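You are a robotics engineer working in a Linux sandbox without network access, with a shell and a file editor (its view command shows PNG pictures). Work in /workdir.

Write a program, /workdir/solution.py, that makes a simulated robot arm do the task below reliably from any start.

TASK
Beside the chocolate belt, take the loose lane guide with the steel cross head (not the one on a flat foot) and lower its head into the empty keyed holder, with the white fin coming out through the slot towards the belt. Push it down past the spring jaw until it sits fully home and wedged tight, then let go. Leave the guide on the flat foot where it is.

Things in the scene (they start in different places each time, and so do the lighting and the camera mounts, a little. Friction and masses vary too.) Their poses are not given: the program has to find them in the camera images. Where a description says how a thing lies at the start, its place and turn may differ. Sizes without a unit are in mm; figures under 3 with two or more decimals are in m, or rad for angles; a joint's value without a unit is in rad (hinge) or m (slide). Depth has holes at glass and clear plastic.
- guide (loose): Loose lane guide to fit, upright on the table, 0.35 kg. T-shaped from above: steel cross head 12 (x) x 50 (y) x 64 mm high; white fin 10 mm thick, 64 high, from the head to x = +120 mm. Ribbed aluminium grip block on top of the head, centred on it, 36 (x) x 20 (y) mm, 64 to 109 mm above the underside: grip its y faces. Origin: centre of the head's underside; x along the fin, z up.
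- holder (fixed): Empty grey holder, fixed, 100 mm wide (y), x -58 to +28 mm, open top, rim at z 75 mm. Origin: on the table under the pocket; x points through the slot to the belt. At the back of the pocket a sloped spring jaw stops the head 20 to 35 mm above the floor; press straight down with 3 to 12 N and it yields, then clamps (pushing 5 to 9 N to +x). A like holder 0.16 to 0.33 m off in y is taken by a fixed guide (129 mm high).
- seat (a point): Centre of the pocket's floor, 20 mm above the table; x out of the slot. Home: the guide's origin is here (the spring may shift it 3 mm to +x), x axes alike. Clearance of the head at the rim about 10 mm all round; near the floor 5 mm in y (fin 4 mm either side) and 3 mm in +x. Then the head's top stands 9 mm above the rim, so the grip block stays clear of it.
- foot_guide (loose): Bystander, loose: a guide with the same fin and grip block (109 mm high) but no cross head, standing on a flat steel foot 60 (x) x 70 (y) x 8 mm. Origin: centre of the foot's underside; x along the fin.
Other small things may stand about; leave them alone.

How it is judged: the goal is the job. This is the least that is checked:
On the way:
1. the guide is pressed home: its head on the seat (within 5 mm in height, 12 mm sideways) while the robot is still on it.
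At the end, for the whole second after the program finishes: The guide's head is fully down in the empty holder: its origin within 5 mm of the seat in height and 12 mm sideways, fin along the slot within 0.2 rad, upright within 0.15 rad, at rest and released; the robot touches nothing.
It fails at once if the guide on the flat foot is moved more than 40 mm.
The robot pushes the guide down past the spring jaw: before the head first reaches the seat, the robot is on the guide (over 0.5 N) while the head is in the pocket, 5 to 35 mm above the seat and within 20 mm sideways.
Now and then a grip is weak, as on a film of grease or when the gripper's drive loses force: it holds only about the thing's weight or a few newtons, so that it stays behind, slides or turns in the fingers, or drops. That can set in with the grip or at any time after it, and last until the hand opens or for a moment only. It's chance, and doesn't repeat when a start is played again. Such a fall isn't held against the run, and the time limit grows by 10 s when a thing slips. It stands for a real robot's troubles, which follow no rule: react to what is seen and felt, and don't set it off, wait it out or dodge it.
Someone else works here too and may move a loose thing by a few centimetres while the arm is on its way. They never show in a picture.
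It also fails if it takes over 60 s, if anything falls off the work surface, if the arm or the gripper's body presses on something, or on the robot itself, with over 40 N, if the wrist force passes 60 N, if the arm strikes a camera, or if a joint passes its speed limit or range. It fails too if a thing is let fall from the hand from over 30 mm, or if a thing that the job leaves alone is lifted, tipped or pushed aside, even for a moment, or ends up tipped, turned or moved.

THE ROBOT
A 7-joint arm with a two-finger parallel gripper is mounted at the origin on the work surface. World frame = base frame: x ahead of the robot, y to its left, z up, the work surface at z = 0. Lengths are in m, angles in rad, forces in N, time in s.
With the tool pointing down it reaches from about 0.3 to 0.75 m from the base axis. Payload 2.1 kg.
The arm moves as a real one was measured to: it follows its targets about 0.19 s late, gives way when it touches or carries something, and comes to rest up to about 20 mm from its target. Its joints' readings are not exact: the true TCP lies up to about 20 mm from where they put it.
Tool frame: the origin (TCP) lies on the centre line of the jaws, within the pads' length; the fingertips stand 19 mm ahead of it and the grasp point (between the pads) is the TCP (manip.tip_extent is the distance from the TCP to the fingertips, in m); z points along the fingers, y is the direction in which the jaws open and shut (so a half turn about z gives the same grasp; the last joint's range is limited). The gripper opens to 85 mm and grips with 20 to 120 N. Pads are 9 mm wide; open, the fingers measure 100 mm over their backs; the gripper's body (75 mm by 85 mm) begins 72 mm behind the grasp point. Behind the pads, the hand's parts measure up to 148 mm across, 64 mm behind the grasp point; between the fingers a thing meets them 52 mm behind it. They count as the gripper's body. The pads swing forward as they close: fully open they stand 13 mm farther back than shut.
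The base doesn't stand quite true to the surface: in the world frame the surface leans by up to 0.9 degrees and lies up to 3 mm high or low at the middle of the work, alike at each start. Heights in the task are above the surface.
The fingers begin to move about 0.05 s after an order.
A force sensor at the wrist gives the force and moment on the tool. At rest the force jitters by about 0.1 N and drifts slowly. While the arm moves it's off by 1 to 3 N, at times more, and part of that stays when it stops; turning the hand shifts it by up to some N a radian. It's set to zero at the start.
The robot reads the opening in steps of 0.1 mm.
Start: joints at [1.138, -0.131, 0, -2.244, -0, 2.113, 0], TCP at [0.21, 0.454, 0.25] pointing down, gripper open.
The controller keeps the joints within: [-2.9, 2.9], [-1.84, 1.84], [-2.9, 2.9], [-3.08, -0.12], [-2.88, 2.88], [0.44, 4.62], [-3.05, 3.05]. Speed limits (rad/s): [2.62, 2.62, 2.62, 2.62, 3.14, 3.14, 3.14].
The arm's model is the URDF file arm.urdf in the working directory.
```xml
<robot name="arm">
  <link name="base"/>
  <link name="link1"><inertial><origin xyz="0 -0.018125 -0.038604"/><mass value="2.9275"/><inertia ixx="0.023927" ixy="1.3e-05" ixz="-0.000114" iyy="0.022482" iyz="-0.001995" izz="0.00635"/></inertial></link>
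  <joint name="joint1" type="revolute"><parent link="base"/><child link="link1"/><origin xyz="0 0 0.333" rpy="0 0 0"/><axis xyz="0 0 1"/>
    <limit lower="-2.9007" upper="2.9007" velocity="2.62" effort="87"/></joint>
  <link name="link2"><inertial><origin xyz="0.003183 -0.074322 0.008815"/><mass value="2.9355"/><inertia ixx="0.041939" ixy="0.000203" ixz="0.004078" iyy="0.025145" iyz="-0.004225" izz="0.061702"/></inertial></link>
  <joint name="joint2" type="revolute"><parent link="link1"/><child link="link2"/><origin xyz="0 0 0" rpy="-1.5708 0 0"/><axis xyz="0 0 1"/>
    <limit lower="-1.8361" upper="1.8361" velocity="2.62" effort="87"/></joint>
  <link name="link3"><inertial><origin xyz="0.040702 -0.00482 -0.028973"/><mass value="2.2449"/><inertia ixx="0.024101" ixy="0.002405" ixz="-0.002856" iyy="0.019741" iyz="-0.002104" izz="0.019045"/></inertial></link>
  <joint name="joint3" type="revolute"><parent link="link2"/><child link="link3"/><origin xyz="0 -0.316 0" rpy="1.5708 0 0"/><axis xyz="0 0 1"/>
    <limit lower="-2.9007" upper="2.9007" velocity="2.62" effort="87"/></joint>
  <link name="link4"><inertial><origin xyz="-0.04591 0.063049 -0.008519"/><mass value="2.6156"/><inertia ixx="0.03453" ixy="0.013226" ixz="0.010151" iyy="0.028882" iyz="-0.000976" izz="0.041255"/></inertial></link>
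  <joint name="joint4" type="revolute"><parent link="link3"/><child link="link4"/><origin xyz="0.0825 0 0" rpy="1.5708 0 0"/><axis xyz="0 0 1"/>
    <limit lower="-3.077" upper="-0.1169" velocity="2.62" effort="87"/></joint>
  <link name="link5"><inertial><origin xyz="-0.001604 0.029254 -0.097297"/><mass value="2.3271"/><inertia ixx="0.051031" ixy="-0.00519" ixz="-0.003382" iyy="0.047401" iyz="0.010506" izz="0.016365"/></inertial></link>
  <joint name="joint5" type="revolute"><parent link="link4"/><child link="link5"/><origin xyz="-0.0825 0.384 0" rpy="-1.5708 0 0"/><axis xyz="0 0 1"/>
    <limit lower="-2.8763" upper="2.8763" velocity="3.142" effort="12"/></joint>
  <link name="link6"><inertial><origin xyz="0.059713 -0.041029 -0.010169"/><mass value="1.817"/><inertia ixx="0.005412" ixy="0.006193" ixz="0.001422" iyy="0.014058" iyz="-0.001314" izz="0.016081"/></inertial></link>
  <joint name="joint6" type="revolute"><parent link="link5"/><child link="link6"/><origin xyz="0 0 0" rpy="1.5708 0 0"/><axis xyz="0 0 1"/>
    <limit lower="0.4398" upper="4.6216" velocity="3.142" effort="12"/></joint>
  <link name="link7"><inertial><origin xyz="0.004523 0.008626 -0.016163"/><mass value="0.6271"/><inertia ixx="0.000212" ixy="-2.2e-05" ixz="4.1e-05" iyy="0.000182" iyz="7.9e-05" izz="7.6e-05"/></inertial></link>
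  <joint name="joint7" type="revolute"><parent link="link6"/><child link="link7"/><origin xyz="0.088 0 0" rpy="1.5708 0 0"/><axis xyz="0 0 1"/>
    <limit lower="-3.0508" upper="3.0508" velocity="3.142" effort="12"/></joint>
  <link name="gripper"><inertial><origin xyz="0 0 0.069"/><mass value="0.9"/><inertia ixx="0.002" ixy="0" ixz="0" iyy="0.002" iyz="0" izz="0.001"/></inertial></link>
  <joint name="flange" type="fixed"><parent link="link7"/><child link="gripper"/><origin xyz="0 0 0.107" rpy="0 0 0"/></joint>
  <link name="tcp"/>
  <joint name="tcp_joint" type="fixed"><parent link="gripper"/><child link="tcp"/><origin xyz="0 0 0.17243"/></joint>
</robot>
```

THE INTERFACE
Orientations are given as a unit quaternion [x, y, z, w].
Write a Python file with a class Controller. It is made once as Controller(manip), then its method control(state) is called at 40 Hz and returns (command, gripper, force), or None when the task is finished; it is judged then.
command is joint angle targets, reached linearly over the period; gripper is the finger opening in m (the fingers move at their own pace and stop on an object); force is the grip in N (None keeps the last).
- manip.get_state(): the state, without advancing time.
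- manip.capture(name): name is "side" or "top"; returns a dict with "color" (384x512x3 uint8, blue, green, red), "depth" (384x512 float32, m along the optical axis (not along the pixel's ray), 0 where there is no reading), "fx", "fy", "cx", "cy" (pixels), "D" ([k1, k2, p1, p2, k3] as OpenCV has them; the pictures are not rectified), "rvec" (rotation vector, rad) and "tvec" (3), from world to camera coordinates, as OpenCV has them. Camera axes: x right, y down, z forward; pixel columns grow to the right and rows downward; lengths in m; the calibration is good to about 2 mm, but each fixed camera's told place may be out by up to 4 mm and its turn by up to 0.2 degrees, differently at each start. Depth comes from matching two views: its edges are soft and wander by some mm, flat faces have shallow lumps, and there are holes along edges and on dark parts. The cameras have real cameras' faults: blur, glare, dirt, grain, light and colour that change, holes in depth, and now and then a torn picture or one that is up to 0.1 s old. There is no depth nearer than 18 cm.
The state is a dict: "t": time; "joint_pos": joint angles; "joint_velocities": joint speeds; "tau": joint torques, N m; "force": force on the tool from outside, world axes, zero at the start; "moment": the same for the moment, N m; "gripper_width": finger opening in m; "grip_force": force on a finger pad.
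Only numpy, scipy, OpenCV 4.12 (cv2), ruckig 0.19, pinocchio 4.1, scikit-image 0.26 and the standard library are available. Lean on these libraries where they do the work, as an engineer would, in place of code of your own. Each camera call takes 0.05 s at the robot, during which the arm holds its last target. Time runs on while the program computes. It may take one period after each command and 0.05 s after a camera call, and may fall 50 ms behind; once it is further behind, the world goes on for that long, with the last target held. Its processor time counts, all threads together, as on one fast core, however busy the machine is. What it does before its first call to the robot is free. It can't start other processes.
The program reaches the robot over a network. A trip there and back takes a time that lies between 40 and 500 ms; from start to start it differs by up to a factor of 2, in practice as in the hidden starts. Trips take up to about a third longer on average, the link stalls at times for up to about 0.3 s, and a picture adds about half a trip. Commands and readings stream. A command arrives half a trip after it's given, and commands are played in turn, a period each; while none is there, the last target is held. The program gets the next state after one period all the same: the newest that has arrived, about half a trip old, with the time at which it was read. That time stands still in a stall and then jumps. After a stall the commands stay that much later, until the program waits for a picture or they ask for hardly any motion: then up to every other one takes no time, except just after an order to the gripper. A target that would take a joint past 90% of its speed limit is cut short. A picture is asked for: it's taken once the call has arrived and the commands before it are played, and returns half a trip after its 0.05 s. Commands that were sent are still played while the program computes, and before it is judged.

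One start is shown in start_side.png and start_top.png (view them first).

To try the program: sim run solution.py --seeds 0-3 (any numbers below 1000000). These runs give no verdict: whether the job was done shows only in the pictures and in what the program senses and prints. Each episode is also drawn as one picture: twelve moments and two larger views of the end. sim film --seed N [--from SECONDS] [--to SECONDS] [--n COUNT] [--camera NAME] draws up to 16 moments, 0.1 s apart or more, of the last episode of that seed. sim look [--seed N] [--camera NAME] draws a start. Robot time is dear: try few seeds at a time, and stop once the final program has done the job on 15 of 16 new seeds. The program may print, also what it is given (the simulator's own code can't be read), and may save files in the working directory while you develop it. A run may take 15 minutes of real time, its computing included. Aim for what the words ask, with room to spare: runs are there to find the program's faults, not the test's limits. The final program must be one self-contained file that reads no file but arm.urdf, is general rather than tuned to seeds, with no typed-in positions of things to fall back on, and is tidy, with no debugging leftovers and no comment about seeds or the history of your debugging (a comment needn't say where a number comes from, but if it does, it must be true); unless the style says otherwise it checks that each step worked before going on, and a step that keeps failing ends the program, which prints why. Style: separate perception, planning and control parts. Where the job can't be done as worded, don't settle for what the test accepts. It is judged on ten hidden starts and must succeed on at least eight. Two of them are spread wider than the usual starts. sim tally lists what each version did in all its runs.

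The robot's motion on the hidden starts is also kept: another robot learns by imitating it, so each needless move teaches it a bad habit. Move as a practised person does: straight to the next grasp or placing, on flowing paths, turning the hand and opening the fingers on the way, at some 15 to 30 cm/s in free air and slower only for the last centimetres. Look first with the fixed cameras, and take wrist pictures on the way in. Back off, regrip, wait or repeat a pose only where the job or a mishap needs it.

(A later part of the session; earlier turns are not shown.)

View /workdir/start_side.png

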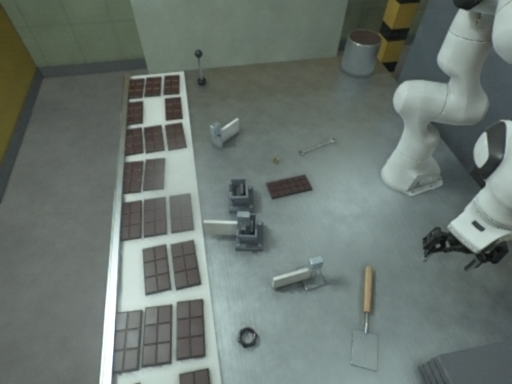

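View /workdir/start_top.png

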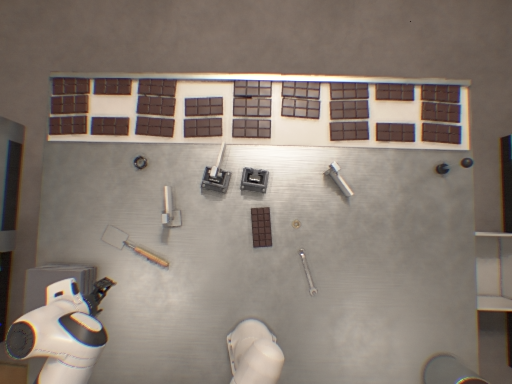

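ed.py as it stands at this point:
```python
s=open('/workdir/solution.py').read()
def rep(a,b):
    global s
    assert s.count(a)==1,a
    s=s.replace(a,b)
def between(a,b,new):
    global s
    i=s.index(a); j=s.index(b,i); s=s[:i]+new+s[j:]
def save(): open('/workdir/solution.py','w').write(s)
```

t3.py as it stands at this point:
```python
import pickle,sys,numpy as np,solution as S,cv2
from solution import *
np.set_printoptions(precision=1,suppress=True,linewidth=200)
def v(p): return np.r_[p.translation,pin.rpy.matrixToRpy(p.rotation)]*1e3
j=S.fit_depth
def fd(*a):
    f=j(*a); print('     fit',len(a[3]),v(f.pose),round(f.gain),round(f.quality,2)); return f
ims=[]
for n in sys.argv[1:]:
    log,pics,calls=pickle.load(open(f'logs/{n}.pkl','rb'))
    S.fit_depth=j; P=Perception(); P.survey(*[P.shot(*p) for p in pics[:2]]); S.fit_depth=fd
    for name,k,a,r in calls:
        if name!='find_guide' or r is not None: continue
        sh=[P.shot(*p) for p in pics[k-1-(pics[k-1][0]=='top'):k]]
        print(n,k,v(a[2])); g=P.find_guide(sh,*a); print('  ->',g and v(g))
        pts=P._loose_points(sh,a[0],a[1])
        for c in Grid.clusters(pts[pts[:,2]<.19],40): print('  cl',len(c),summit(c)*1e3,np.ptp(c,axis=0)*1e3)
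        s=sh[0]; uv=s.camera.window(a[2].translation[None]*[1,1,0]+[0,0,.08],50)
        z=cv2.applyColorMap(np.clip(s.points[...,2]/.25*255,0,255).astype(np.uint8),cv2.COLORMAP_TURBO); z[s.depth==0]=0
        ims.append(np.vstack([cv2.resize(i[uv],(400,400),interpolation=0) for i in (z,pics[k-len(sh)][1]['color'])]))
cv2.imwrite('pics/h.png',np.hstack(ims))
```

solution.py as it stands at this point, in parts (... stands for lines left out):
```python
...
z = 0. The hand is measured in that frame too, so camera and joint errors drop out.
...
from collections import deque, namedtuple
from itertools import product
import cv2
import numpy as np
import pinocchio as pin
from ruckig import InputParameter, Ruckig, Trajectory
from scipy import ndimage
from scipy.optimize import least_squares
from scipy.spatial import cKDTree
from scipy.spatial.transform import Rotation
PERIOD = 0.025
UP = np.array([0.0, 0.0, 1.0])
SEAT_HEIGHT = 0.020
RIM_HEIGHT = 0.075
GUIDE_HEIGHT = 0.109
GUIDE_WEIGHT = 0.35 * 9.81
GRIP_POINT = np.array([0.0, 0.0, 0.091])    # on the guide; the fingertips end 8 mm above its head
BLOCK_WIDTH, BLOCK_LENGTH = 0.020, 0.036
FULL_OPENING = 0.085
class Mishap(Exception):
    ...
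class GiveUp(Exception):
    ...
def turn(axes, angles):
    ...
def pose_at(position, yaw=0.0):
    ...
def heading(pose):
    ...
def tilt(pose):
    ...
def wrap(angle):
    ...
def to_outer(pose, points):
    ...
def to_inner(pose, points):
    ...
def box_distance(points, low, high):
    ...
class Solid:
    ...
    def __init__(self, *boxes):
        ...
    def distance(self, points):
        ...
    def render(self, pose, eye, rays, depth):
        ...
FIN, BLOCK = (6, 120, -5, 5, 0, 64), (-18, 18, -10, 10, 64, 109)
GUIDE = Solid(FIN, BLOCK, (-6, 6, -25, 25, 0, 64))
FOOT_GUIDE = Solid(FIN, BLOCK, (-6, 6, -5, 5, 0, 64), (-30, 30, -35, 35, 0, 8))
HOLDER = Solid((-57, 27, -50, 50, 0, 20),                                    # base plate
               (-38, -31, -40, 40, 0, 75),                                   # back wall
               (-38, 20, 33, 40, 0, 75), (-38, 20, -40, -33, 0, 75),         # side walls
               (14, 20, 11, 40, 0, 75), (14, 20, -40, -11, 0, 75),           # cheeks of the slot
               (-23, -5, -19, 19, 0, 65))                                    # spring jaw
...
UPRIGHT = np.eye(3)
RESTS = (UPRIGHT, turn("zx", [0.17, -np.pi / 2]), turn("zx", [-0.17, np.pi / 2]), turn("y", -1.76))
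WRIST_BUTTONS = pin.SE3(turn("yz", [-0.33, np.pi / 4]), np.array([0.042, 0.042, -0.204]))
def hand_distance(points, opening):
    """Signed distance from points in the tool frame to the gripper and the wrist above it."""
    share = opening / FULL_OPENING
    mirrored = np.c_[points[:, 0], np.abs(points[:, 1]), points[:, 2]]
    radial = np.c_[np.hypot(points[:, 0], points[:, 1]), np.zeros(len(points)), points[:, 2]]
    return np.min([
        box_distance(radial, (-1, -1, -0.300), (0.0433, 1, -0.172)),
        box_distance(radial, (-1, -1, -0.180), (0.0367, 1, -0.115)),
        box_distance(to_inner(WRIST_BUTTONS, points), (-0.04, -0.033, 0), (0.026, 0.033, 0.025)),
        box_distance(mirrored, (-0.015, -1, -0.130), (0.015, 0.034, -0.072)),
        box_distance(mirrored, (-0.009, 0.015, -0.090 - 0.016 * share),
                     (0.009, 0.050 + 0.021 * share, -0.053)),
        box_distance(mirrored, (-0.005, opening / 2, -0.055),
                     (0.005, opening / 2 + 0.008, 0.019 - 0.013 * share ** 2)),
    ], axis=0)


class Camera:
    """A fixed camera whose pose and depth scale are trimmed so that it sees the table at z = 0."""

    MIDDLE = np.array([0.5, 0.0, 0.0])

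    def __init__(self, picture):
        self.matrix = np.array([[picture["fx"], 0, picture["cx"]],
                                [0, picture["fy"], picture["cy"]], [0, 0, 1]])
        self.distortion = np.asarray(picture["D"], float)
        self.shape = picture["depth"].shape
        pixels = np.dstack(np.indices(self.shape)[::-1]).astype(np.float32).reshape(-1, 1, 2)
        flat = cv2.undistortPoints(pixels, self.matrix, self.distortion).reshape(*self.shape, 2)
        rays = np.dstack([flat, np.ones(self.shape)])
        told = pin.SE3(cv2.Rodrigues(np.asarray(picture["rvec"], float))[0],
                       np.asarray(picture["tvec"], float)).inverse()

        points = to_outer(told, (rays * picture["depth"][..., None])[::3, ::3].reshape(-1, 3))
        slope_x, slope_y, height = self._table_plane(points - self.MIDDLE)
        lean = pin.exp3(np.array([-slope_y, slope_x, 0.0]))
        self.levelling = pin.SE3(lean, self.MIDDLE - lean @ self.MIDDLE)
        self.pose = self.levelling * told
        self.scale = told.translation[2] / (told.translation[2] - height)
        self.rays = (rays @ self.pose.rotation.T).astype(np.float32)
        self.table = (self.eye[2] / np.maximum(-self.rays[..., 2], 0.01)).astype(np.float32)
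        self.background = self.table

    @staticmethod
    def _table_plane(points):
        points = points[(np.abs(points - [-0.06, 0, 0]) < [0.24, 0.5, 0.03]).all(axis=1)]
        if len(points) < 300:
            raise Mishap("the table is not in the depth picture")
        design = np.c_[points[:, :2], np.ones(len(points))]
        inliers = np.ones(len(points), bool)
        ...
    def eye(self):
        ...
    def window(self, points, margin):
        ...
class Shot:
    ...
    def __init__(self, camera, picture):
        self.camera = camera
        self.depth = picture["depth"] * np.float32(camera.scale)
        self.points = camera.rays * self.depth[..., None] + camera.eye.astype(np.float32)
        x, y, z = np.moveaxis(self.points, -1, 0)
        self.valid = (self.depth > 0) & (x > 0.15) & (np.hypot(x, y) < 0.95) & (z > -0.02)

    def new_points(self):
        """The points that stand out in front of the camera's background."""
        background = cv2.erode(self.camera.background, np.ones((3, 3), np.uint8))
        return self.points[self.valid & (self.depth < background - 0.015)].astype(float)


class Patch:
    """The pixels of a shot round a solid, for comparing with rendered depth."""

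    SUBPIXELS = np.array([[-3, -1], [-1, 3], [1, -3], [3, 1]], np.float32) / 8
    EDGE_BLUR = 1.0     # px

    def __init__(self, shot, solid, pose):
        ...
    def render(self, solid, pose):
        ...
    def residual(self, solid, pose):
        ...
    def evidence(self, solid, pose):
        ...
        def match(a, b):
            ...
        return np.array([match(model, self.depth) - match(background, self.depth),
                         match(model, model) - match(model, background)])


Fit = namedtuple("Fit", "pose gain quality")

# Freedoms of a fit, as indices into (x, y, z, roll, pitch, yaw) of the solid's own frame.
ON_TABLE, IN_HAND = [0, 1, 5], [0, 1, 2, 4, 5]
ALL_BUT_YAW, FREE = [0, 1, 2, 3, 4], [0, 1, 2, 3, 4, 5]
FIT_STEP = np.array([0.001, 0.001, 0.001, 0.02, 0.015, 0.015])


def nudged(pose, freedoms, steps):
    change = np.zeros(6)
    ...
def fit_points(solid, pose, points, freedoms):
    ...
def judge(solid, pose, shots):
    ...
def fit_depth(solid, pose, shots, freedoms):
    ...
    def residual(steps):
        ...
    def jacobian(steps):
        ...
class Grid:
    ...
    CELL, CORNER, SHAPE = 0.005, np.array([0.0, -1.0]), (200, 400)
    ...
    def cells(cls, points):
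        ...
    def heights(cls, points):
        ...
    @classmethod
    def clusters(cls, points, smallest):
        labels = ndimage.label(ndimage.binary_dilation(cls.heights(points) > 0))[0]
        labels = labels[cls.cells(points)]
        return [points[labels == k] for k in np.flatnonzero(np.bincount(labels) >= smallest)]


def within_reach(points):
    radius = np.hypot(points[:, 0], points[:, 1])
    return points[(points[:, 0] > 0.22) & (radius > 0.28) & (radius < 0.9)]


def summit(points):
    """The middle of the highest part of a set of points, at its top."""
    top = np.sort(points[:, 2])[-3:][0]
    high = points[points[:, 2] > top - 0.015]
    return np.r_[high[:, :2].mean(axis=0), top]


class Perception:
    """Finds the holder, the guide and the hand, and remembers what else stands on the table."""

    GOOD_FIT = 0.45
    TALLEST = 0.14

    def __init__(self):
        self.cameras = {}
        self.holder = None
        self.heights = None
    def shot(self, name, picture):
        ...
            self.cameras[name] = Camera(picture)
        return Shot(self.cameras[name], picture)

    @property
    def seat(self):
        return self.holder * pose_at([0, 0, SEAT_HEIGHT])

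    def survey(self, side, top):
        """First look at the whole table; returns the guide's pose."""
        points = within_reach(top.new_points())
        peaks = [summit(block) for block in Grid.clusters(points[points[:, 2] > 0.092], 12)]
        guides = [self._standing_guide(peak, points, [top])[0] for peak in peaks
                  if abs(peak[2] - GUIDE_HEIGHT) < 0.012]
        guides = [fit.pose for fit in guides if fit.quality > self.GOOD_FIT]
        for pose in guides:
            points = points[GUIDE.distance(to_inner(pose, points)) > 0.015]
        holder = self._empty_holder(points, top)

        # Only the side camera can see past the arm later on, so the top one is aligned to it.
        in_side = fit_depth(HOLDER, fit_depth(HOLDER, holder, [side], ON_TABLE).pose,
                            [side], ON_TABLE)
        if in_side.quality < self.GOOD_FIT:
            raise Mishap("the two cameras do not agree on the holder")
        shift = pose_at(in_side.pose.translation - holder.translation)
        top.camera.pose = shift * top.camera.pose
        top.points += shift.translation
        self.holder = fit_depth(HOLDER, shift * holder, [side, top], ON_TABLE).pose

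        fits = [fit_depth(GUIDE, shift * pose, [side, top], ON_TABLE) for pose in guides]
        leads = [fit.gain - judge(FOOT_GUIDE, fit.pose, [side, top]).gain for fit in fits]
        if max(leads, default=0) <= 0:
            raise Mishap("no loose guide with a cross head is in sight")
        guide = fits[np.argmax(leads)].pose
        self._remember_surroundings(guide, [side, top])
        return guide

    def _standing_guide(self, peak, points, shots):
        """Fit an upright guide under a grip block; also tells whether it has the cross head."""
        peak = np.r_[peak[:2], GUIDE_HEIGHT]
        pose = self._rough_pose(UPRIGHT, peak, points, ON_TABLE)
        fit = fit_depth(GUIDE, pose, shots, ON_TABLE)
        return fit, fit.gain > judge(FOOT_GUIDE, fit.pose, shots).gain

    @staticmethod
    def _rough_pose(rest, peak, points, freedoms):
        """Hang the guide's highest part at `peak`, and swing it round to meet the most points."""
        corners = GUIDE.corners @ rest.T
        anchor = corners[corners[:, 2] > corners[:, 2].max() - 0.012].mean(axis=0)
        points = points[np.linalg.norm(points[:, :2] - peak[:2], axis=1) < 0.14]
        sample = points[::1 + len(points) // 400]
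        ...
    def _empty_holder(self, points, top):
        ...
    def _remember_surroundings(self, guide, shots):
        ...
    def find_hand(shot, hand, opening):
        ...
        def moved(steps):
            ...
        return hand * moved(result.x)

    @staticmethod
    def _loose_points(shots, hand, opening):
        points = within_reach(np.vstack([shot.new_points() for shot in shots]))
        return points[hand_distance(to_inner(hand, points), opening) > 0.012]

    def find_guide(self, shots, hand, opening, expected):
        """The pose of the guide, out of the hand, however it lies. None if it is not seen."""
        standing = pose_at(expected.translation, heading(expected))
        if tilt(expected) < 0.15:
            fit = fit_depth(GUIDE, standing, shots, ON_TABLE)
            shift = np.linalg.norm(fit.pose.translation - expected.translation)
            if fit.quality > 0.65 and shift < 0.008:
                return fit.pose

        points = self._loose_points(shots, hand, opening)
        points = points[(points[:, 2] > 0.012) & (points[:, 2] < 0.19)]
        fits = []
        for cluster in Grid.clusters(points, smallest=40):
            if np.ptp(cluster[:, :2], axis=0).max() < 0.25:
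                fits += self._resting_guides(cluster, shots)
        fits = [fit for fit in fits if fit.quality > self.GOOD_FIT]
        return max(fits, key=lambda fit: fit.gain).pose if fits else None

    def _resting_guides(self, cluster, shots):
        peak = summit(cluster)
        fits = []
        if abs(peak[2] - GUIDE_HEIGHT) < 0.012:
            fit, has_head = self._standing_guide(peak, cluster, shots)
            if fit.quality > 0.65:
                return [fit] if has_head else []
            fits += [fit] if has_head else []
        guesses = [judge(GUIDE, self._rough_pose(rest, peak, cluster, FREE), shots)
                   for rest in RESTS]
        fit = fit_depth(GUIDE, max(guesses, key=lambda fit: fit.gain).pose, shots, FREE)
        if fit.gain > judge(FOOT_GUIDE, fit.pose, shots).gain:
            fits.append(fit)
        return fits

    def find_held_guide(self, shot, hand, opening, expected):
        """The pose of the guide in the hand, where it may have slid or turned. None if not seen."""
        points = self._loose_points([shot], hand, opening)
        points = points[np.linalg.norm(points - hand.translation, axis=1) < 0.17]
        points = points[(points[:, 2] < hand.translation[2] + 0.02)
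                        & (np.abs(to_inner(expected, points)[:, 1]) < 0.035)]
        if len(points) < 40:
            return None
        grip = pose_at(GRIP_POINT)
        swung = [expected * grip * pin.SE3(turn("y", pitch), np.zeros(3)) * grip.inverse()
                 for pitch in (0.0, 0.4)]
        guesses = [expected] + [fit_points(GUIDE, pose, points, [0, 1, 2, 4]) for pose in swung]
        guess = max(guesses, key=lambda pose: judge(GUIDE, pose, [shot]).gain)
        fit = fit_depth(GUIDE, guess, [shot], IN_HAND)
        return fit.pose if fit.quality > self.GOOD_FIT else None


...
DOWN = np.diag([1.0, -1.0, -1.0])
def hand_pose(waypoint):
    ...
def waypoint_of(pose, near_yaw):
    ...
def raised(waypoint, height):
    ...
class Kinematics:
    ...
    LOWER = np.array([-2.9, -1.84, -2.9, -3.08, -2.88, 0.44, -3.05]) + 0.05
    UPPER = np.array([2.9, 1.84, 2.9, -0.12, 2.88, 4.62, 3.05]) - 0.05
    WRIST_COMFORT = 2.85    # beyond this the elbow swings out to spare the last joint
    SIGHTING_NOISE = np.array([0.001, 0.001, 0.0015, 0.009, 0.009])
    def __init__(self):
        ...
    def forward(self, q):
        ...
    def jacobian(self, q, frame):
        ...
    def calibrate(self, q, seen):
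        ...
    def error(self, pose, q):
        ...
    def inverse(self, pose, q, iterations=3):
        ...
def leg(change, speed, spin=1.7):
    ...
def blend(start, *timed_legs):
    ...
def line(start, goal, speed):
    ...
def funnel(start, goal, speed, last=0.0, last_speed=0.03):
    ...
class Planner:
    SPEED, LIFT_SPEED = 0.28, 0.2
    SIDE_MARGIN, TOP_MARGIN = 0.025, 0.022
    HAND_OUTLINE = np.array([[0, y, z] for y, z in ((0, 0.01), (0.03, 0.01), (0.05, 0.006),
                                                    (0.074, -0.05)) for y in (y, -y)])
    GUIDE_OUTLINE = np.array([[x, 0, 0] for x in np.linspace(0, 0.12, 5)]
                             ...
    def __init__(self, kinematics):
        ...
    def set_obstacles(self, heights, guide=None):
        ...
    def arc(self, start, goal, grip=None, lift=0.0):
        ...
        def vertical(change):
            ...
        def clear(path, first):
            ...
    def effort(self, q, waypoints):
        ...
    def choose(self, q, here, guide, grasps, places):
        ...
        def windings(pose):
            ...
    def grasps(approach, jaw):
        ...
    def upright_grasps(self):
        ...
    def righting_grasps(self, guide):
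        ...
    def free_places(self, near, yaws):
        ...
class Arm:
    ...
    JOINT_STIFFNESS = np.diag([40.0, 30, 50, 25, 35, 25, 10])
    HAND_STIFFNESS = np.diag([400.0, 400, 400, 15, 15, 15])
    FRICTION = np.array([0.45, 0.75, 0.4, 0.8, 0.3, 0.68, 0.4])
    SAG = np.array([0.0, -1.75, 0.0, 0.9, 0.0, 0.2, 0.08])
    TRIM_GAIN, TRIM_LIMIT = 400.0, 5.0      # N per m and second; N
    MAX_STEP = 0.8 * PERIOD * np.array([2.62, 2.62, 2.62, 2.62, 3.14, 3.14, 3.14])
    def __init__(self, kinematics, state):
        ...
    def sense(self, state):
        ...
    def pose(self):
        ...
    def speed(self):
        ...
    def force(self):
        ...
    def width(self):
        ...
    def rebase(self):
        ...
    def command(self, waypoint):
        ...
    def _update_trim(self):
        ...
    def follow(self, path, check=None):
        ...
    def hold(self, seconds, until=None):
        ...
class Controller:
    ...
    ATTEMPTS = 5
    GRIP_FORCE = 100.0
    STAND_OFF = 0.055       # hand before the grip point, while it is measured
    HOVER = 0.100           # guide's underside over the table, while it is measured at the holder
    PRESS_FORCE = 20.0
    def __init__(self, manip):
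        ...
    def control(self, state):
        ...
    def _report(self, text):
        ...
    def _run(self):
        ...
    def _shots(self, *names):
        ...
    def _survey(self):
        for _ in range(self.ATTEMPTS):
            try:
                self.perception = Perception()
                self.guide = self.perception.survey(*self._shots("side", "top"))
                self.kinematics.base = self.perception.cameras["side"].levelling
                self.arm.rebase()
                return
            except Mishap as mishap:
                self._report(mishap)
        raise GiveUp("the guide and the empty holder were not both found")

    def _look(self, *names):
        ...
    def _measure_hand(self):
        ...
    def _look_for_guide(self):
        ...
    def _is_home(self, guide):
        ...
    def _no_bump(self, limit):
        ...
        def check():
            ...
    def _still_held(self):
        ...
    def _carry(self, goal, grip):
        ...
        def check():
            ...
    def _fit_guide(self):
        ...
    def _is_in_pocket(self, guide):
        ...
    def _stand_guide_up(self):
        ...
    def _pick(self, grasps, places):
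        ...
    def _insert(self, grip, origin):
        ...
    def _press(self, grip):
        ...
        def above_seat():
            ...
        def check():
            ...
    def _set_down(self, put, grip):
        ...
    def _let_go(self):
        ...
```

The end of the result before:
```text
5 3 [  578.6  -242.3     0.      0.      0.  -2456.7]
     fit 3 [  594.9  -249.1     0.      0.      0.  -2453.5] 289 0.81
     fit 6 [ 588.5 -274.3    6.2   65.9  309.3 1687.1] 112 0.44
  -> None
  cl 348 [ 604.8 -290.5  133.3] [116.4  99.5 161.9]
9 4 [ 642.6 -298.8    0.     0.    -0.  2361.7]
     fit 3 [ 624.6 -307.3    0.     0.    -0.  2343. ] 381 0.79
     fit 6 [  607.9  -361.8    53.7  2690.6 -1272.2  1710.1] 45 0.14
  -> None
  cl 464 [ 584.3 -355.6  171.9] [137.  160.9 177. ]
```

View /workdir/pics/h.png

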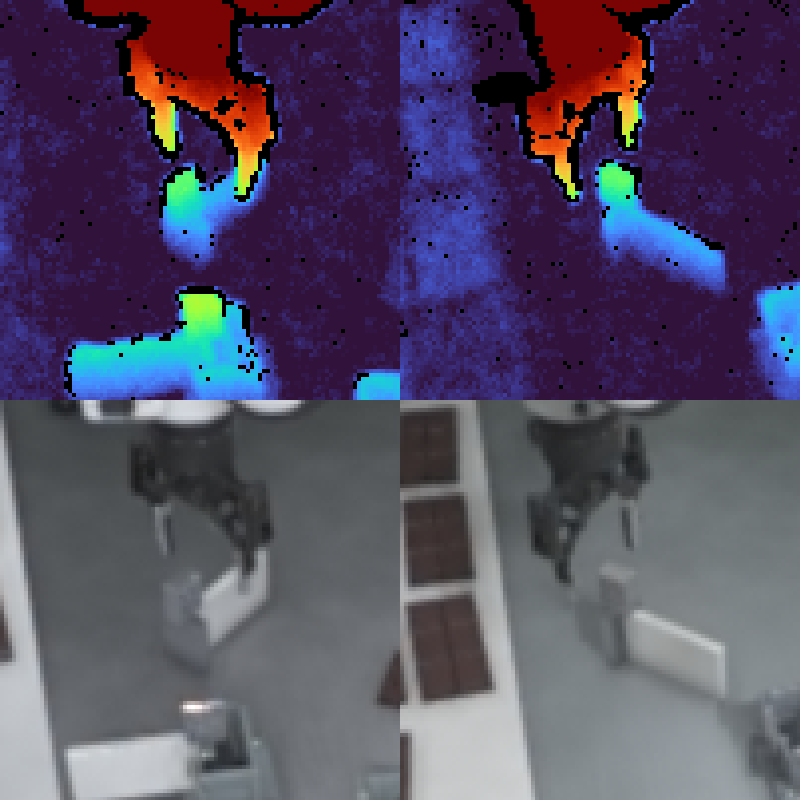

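```bash
cd /workdir; export OMP_NUM_THREADS=1 OPENBLAS_NUM_THREADS=1; python3 - <<'E'
from ed import *
between("    @staticmethod\n    def _loose_points","    def _resting_guides",'''    def find_guide(self, shots, hand, opening, expected):
        """The pose of the guide, out of the hand, however it lies. None if it is not seen."""
        fits = []
        if tilt(expected) < 0.15:
            fit = self._refine(expected, shots)
            shift = np.linalg.norm(fit.pose.translation - expected.translation)
            if fit.quality > self.SURE_FIT and shift < 0.008:
                return fit.pose
            fits.append(self._refine(fit.pose, shots))

        points = np.vstack([shot.new_points(hand, opening) for shot in shots])
        points = points[(points[:, 2] > 0.012) & (points[:, 2] < RIM_HEIGHT + GUIDE_HEIGHT + 0.01)]
        for cluster in Grid.clusters(points, smallest=40):
            if np.ptp(cluster[:, :2], axis=0).max() < 0.25:
                guesses = [judge(GUIDE, self._rough_pose(rest, summit(cluster), cluster, FREE), shots)
                           for rest in RESTS]
                guess = max(guesses, key=lambda fit: fit.gain)
                if guess.quality > 0.15:
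                    fits.append(self._refine(self._refine(guess.pose, shots).pose, shots))
        fits = [fit for fit in fits if fit.quality > self.GOOD_FIT
                and judge(FOOT_GUIDE, fit.pose, shots).gain < 1.02 * fit.gain]
        return max(fits, key=lambda fit: fit.gain).pose if fits else None

    @staticmethod
    def _refine(pose, shots):
        """Fit the guide with no more freedom than the way it stands allows."""
        x, y, z = pose.translation
        if tilt(pose) > 0.12:
            return fit_depth(GUIDE, pose, shots, FREE)
        if z < SEAT_HEIGHT / 2:
            return fit_depth(GUIDE, pose_at([x, y, 0], heading(pose)), shots, ON_TABLE)
        return fit_depth(GUIDE, pose_at([x, y, z], heading(pose)), shots, ALL_BUT_ROLL)

''')
between("    def _resting_guides","    def find_held_guide","")
s2=None
rep("self._loose_points([shot], hand, opening)","shot.new_points(hand, opening)")
between("    def new_points","class Patch",'''    def new_points(self, hand, opening):
        """The points within reach that stand out from the background and are not the hand's."""
        background = cv2.erode(self.camera.background, np.ones((3, 3), np.uint8))
        new = self.valid & (self.depth < background - 0.015)
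        on_hand = np.zeros_like(new)
        on_hand[new] = hand_distance(to_inner(hand, self.points[new]), opening) < 0.012
        smeared = ndimage.binary_dilation(on_hand, iterations=3)
        points = self.points[new & ~smeared].astype(float)
        return points[(points[:, 0] > 0.22) & (np.hypot(points[:, 0], points[:, 1]) > 0.28)]


''')
between("def within_reach","def summit","")
rep("def survey(self, side, top):","def survey(self, side, top, hand, opening):")
rep("within_reach(top.new_points())","top.new_points(hand, opening)")
between("        peaks = [summit","        guides = [fit.pose",'''        peaks = [summit(block) for block in Grid.clusters(points[points[:, 2] > 0.092], 12)]
        guesses = [self._rough_pose(UPRIGHT, np.r_[peak[:2], GUIDE_HEIGHT], points, ON_TABLE)
                   for peak in peaks if abs(peak[2] - GUIDE_HEIGHT) < 0.012]
        guides = [fit_depth(GUIDE, guess, [top], ON_TABLE) for guess in guesses]
''')
between("    def _standing_guide","    @staticmethod\n    def _rough_pose","")
rep("    GOOD_FIT = 0.45\n","    GOOD_FIT, SURE_FIT = 0.45, 0.7\n")
rep("ON_TABLE, IN_HAND =","ON_TABLE, ALL_BUT_ROLL =")
rep("[shot], IN_HAND)","[shot], ALL_BUT_ROLL)")
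rep('''self.perception.survey(*self._shots("side", "top"))''','''self.perception.survey(*self._shots("side", "top"),
                                                    self.arm.pose, self.arm.width)''')
save()
E
sed -i 's/for p in pics\[:2\]\])/for p in pics[:2]],pose_at([0,.5,.3]),.085)/' t3.py; sed -i 's/pts=P._loose_points(sh,a\[0\],a\[1\])/pts=np.vstack([s.new_points(a[0],a[1]) for s in sh])/' t3.py;  python3 t3.py 5 9
cat > t4.py <<'E'
# replay every logged find_guide with a displaced / useless expectation
import pickle,sys,time,glob,numpy as np,solution as S
from solution import *
np.set_printoptions(precision=1,suppress=True,linewidth=200)
def v(p): return np.r_[p.translation,pin.rpy.matrixToRpy(p.rotation)]*1e3
rng=np.random.default_rng(0)
for n in sys.argv[1:]:
    log,pics,calls=pickle.load(open(f'logs/{n}.pkl','rb'))
    P=Perception(); P.survey(*[P.shot(*p) for p in pics[:2]],pose_at([0,.5,.3]),.085)
    for name,k,a,r in calls:
        if name!='find_guide': continue
        sh=[P.shot(*p) for p in pics[k-1-(pics[k-1][0]=='top'):k]]
        g0=P.find_guide(sh,*a); out=[]
        if g0 is None: print(n,k,None); continue
        for d in (.02,.04,.2):
            an=rng.uniform(0,6.3); t=time.process_time()
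            g=P.find_guide(sh,a[0],a[1],g0*pose_at([d*np.cos(an),d*np.sin(an),0],rng.normal()*.2))
            out.append(None if g is None else (round(np.linalg.norm(v(g0.inverse()*g)[:3]),1),round(np.linalg.norm(v(g0.inverse()*g)[3:]))))
        print(n,k,v(P.seat.inverse()*g0) if g0.translation[2]>.01 else '',[o and tuple(map(float,o)) for o in out],round(time.process_time()-t,2))
E
python3 t4.py 0 1 2 3 4 5 6 7 8 9
```

```text
5 3 [  578.6  -242.3     0.      0.      0.  -2456.7]
     fit 3 [  594.9  -249.1     0.      0.      0.  -2453.5] 289 0.81
     fit 3 [  595.   -249.1     0.      0.      0.  -2449.3] 290 0.82
     fit 3 [  595.1  -249.1     0.      0.      0.  -2452.2] 290 0.82
     fit 3 [  595.   -249.1     0.      0.      0.  -2451.9] 290 0.82
  -> [  595.   -249.1     0.      0.      0.  -2451.9]
  cl 314 [ 597.3 -245.5  107.6] [113.3  99.5  94.9]
9 4 [ 642.6 -298.8    0.     0.    -0.  2361.7]
     fit 3 [ 624.6 -307.3    0.     0.    -0.  2343. ] 381 0.79
     fit 3 [ 624.7 -307.5    0.     0.    -0.  2343.5] 383 0.79
     fit 3 [ 624.6 -307.5    0.     0.    -0.  2341.3] 381 0.79
     fit 3 [ 624.6 -307.8    0.     0.    -0.  2340.3] 382 0.79
  -> [ 624.7 -307.5    0.     0.    -0.  2343.5]
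  cl 449 [ 625.2 -299.7  108.4] [115.1 160.8  95.8]
0 4  [(0.1, 2.0), (0.1, 1.0), (65.1, 3123.0)] 0.1
0 6 [  2.1   0.7  -1.9   0.1  -4.1 -29.8] [(0.9, 11.0), (0.4, 6.0), (0.4, 6.0)] 0.1
1 4  [(0.4, 2.0), (0.4, 2.0), (0.4, 2.0)] 0.06
1 6 [ 2.1 -1.6 -0.2  0.1 14.4 18.9] [(1.7, 21.0), (1.7, 21.0), (1.7, 21.0)] 0.09
2 4  [(0.1, 1.0), (0.1, 1.0), (0.1, 1.0)] 0.15
2 6 [  2.2  -1.3  -0.6  -0.1  13.5 -12.1] [(0.5, 4.0), (0.2, 1.0), (0.5, 4.0)] 0.09
3 3  [(0.5, 4.0), (0.5, 4.0), (0.5, 4.0)] 0.08
3 5 [ 2.6 -0.7  1.6  0.   7.   8.4] [(0.1, 1.0), (0.9, 18.0), (0.5, 4.0)] 0.11
4 4  [(0.1, 1.0), (67.5, 3135.0), (67.5, 3135.0)] 0.1
4 6 [ 5.3 -0.8  0.8 -0.1 -3.8 32.5] [(1.1, 12.0), (0.8, 12.0), (0.7, 10.0)] 0.1
5 3  [(0.0, 0.0), (0.2, 1.0), (0.0, 0.0)] 0.07
5 4  [(0.1, 2.0), (0.2, 2.0), (0.2, 1.0)] 0.08
5 5  [(0.3, 1.0), (0.1, 2.0), (0.1, 2.0)] 0.08
5 7 [ 2.6 -2.5 -1.  -0.   5.3 -2.4] [(0.4, 4.0), (0.4, 4.0), (0.4, 4.0)] 0.09
6 4  [(0.2, 1.0), (0.2, 1.0), (0.2, 1.0)] 0.09
6 6 [  1.8   0.8  -0.2  -0.4  20.5 -34.9] [(0.2, 5.0), (0.7, 3.0), (0.2, 5.0)] 0.1
7 3  [(0.2, 4.0), (0.1, 0.0), (0.1, 0.0)] 0.08
7 5 [ 3.4  0.9  1.  -0.  -8.2  5.9] [(0.4, 6.0), (0.4, 6.0), (0.4, 6.0)] 0.11
8 4  [(0.2, 1.0), (0.4, 0.0), (0.2, 1.0)] 0.07
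8 6 [  2.   -0.    3.   -0.4  36.3 -19.8] [(0.5, 6.0), (0.3, 3.0), (0.3, 3.0)] 0.11
9 4  [(0.3, 2.0), (0.2, 3.0), (0.2, 3.0)] 0.08
9 5  [(0.1, 1.0), (0.0, 1.0), (0.2, 1.0)] 0.09
9 6  [(0.0, 0.0), (0.5, 8.0), (0.1, 1.0)] 0.08
9 7  [(0.0, 0.0), (0.0, 0.0), (0.0, 0.0)] 0.08
9 8  [(0.1, 0.0), (0.4, 1.0), (0.1, 0.0)] 0.07
9 10 [  4.1  -4.   -3.1  -0.5 -21.7  49.9] [(0.5, 7.0), (0.2, 1.0), (0.2, 1.0)] 0.09
```

```bash
cd /workdir; python3 - <<'E'
import pickle,numpy as np
log,_,_=pickle.load(open('logs/9.pkl','rb'))
for l in log:
    s=l[0]
    if 9.2<s['t']<10.7: print(round(s['t'],2),round(l[2][2]*1e3),round(s['gripper_width']*1e3,1),round(s['grip_force'],1),s['force'].round(1),s['moment'].round(2))
E
```

```text
9.22 87 60.0 0.0 [-1.6 -0.6 -0.2] [-0.02 -0.11  0.05]
9.24 87 59.4 0.0 [-1.4 -0.6  0.2] [-0.03 -0.09  0.04]
9.28 87 55.3 0.0 [-1.5 -0.7  0. ] [ 0.01 -0.11  0.03]
9.3 87 51.6 0.0 [-1.6 -0.7 -0.4] [-0.01 -0.11  0.01]
9.32 87 47.9 0.0 [-1.7 -0.6 -0.5] [-0.02 -0.1   0.02]
9.35 87 44.1 0.0 [-1.5 -0.5 -0. ] [-0.01 -0.1   0.04]
9.38 87 40.3 0.0 [-1.5 -0.4 -0.4] [-0.01 -0.1   0.04]
9.4 87 36.6 0.0 [-1.6 -0.6 -0.3] [-0.02 -0.1   0.04]
9.42 87 34.1 0.0 [-1.7 -0.5 -0.2] [-0.01 -0.1   0.03]
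9.44 87 30.4 0.0 [-1.6 -0.8 -0.1] [-0.01 -0.12  0.04]
9.47 87 26.5 0.5 [-1.9 -1.   0.4] [-0.14  0.07  0.02]
9.48 87 24.1 1.9 [-3.6 -2.2  3.1] [-0.49  0.61  0.06]
9.52 88 19.3 26.6 [-1.7 -0.8 -0.9] [-0.15 -0.02  0.01]
9.55 88 17.9 99.2 [-1.6 -0.9 -2.4] [-0.1  -0.08  0.03]
9.57 88 17.9 99.9 [-0.9 -0.8  2.2] [ 0.05 -0.16  0.02]
9.59 88 17.9 99.6 [-1.8 -0.7 -1.5] [-0.07  0.    0.04]
9.62 88 17.9 99.6 [-1.7 -0.4 -0.4] [ 0.05 -0.1   0.04]
9.64 88 17.9 99.7 [-1.6 -0.5  0.3] [ 0.   -0.05  0.03]
9.67 88 17.9 99.6 [-1.5 -0.7 -0.8] [-0.03 -0.04  0.04]
9.69 88 17.9 97.9 [-0.9 -1.4 -0.7] [-0.23 -0.18  0.  ]
9.72 88 17.9 97.8 [-1.3 -0.9 -0.6] [-0.06 -0.14  0.04]
9.74 88 17.9 97.8 [-1.3 -0.8 -0.5] [-0.14 -0.03  0.02]
9.77 88 17.9 97.8 [-1.7 -0.7 -0.4] [-0.04 -0.02  0.05]
9.8 88 18.5 67.3 [-1.3 -1.  -1.4] [-0.03 -0.18  0.03]
9.81 88 18.5 65.1 [-1.  -0.9 -1.4] [-0.04 -0.2   0.03]
9.85 88 18.7 55.3 [-1.1 -1.  -2.5] [-0.03 -0.19  0.04]
9.88 88 18.7 54.2 [-1.6 -0.9 -3.4] [-0.06 -0.1   0.03]
9.89 88 18.7 54.0 [-1.4 -0.8 -3.6] [-0.05 -0.14  0.05]
9.92 88 18.8 53.6 [-1.7 -0.9 -4. ] [-0.06 -0.1   0.03]
9.94 88 18.8 53.3 [-1.6 -0.8 -4.3] [-0.04 -0.15  0.02]
9.97 89 18.8 53.2 [-1.5 -0.5 -4.9] [-0.05 -0.15  0.03]
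9.99 89 18.8 53.1 [-1.5 -0.6 -4.8] [-0.06 -0.14  0.04]
10.02 90 18.8 53.0 [-1.4 -0.5 -5.5] [-0.06 -0.12  0.03]
10.05 92 18.7 52.2 [-2.4 -0.5 -4.7] [-0.02 -0.11  0.04]
10.07 93 18.7 51.5 [-2.4 -0.6 -4.8] [-0.04 -0.11  0.04]
10.1 96 18.7 49.5 [-2.5 -1.2 -4.8] [-0.01 -0.1   0.02]
10.12 97 18.7 48.2 [-2.2 -0.9 -5.2] [-0.03 -0.12  0.03]
10.15 101 18.7 44.7 [-2.8 -0.3 -5.2] [-0.02 -0.1   0.02]
10.17 103 18.7 42.5 [-2.3 -0.4 -4. ] [-0.02 -0.11  0.04]
10.18 106 18.7 40.1 [-1.2  0.1 -4.3] [-0.07 -0.15  0.04]
10.21 110 18.7 35.9 [-1.6 -0.1 -3.4] [-0.06 -0.16  0.04]
10.24 116 18.7 29.4 [-0.6 -0.7 -4.3] [-0.08 -0.16  0.03]
10.27 120 18.4 32.0 [-0.7 -1.5 -3.5] [-0.1  -0.21  0.04]
10.29 125 17.1 42.3 [ 1.1 -1.  -3.8] [ 0.24 -0.44  0.03]
10.32 132 15.6 49.8 [ 0.7 -1.7 -4. ] [-0.11 -0.18  0.04]
10.33 133 14.6 48.6 [-1.3 -1.6 -4.8] [-0.16 -0.12  0.03]
10.36 138 8.4 0.0 [-0.9 -0.6 -1.5] [-0.06 -0.09  0.03]
10.39 145 1.4 0.0 [ 0.7 -1.  -1.4] [-0.09 -0.11  0.04]
10.42 151 0.2 0.0 [ 0.3 -2.2 -1.6] [-0.08 -0.11  0.05]
10.44 156 0.0 0.0 [-1.  -1.7 -0.2] [-0.09 -0.12  0.06]
10.47 163 0.0 0.0 [-1.6 -1.6 -1. ] [-0.08 -0.13  0.04]
10.48 165 0.0 0.0 [-1.7 -0.8  0. ] [-0.08 -0.12  0.02]
10.51 170 0.0 0.0 [-2.6 -1.8  0.3] [-0.09 -0.13  0.05]
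10.54 176 0.0 0.0 [-1.6 -1.   1.1] [-0.06 -0.1   0.04]
10.57 181 0.0 0.0 [-2.4  0.9  0.4] [-0.04 -0.09  0.03]
10.59 185 0.0 0.0 [-1.7 -1.3  0.7] [-0.03 -0.1   0.03]
10.62 189 0.0 0.0 [-1.3 -0.6 -1.2] [ 0.   -0.1   0.03]
10.64 191 0.0 0.0 [-0.6 -0.3 -2.5] [ 0.01 -0.11  0.01]
10.67 194 0.0 0.0 [-1.8 -1.  -1.4] [ 0.06 -0.09  0.04]
10.69 196 0.0 0.0 [-3.  -0.8 -1. ] [ 0.07 -0.08  0.01]
```

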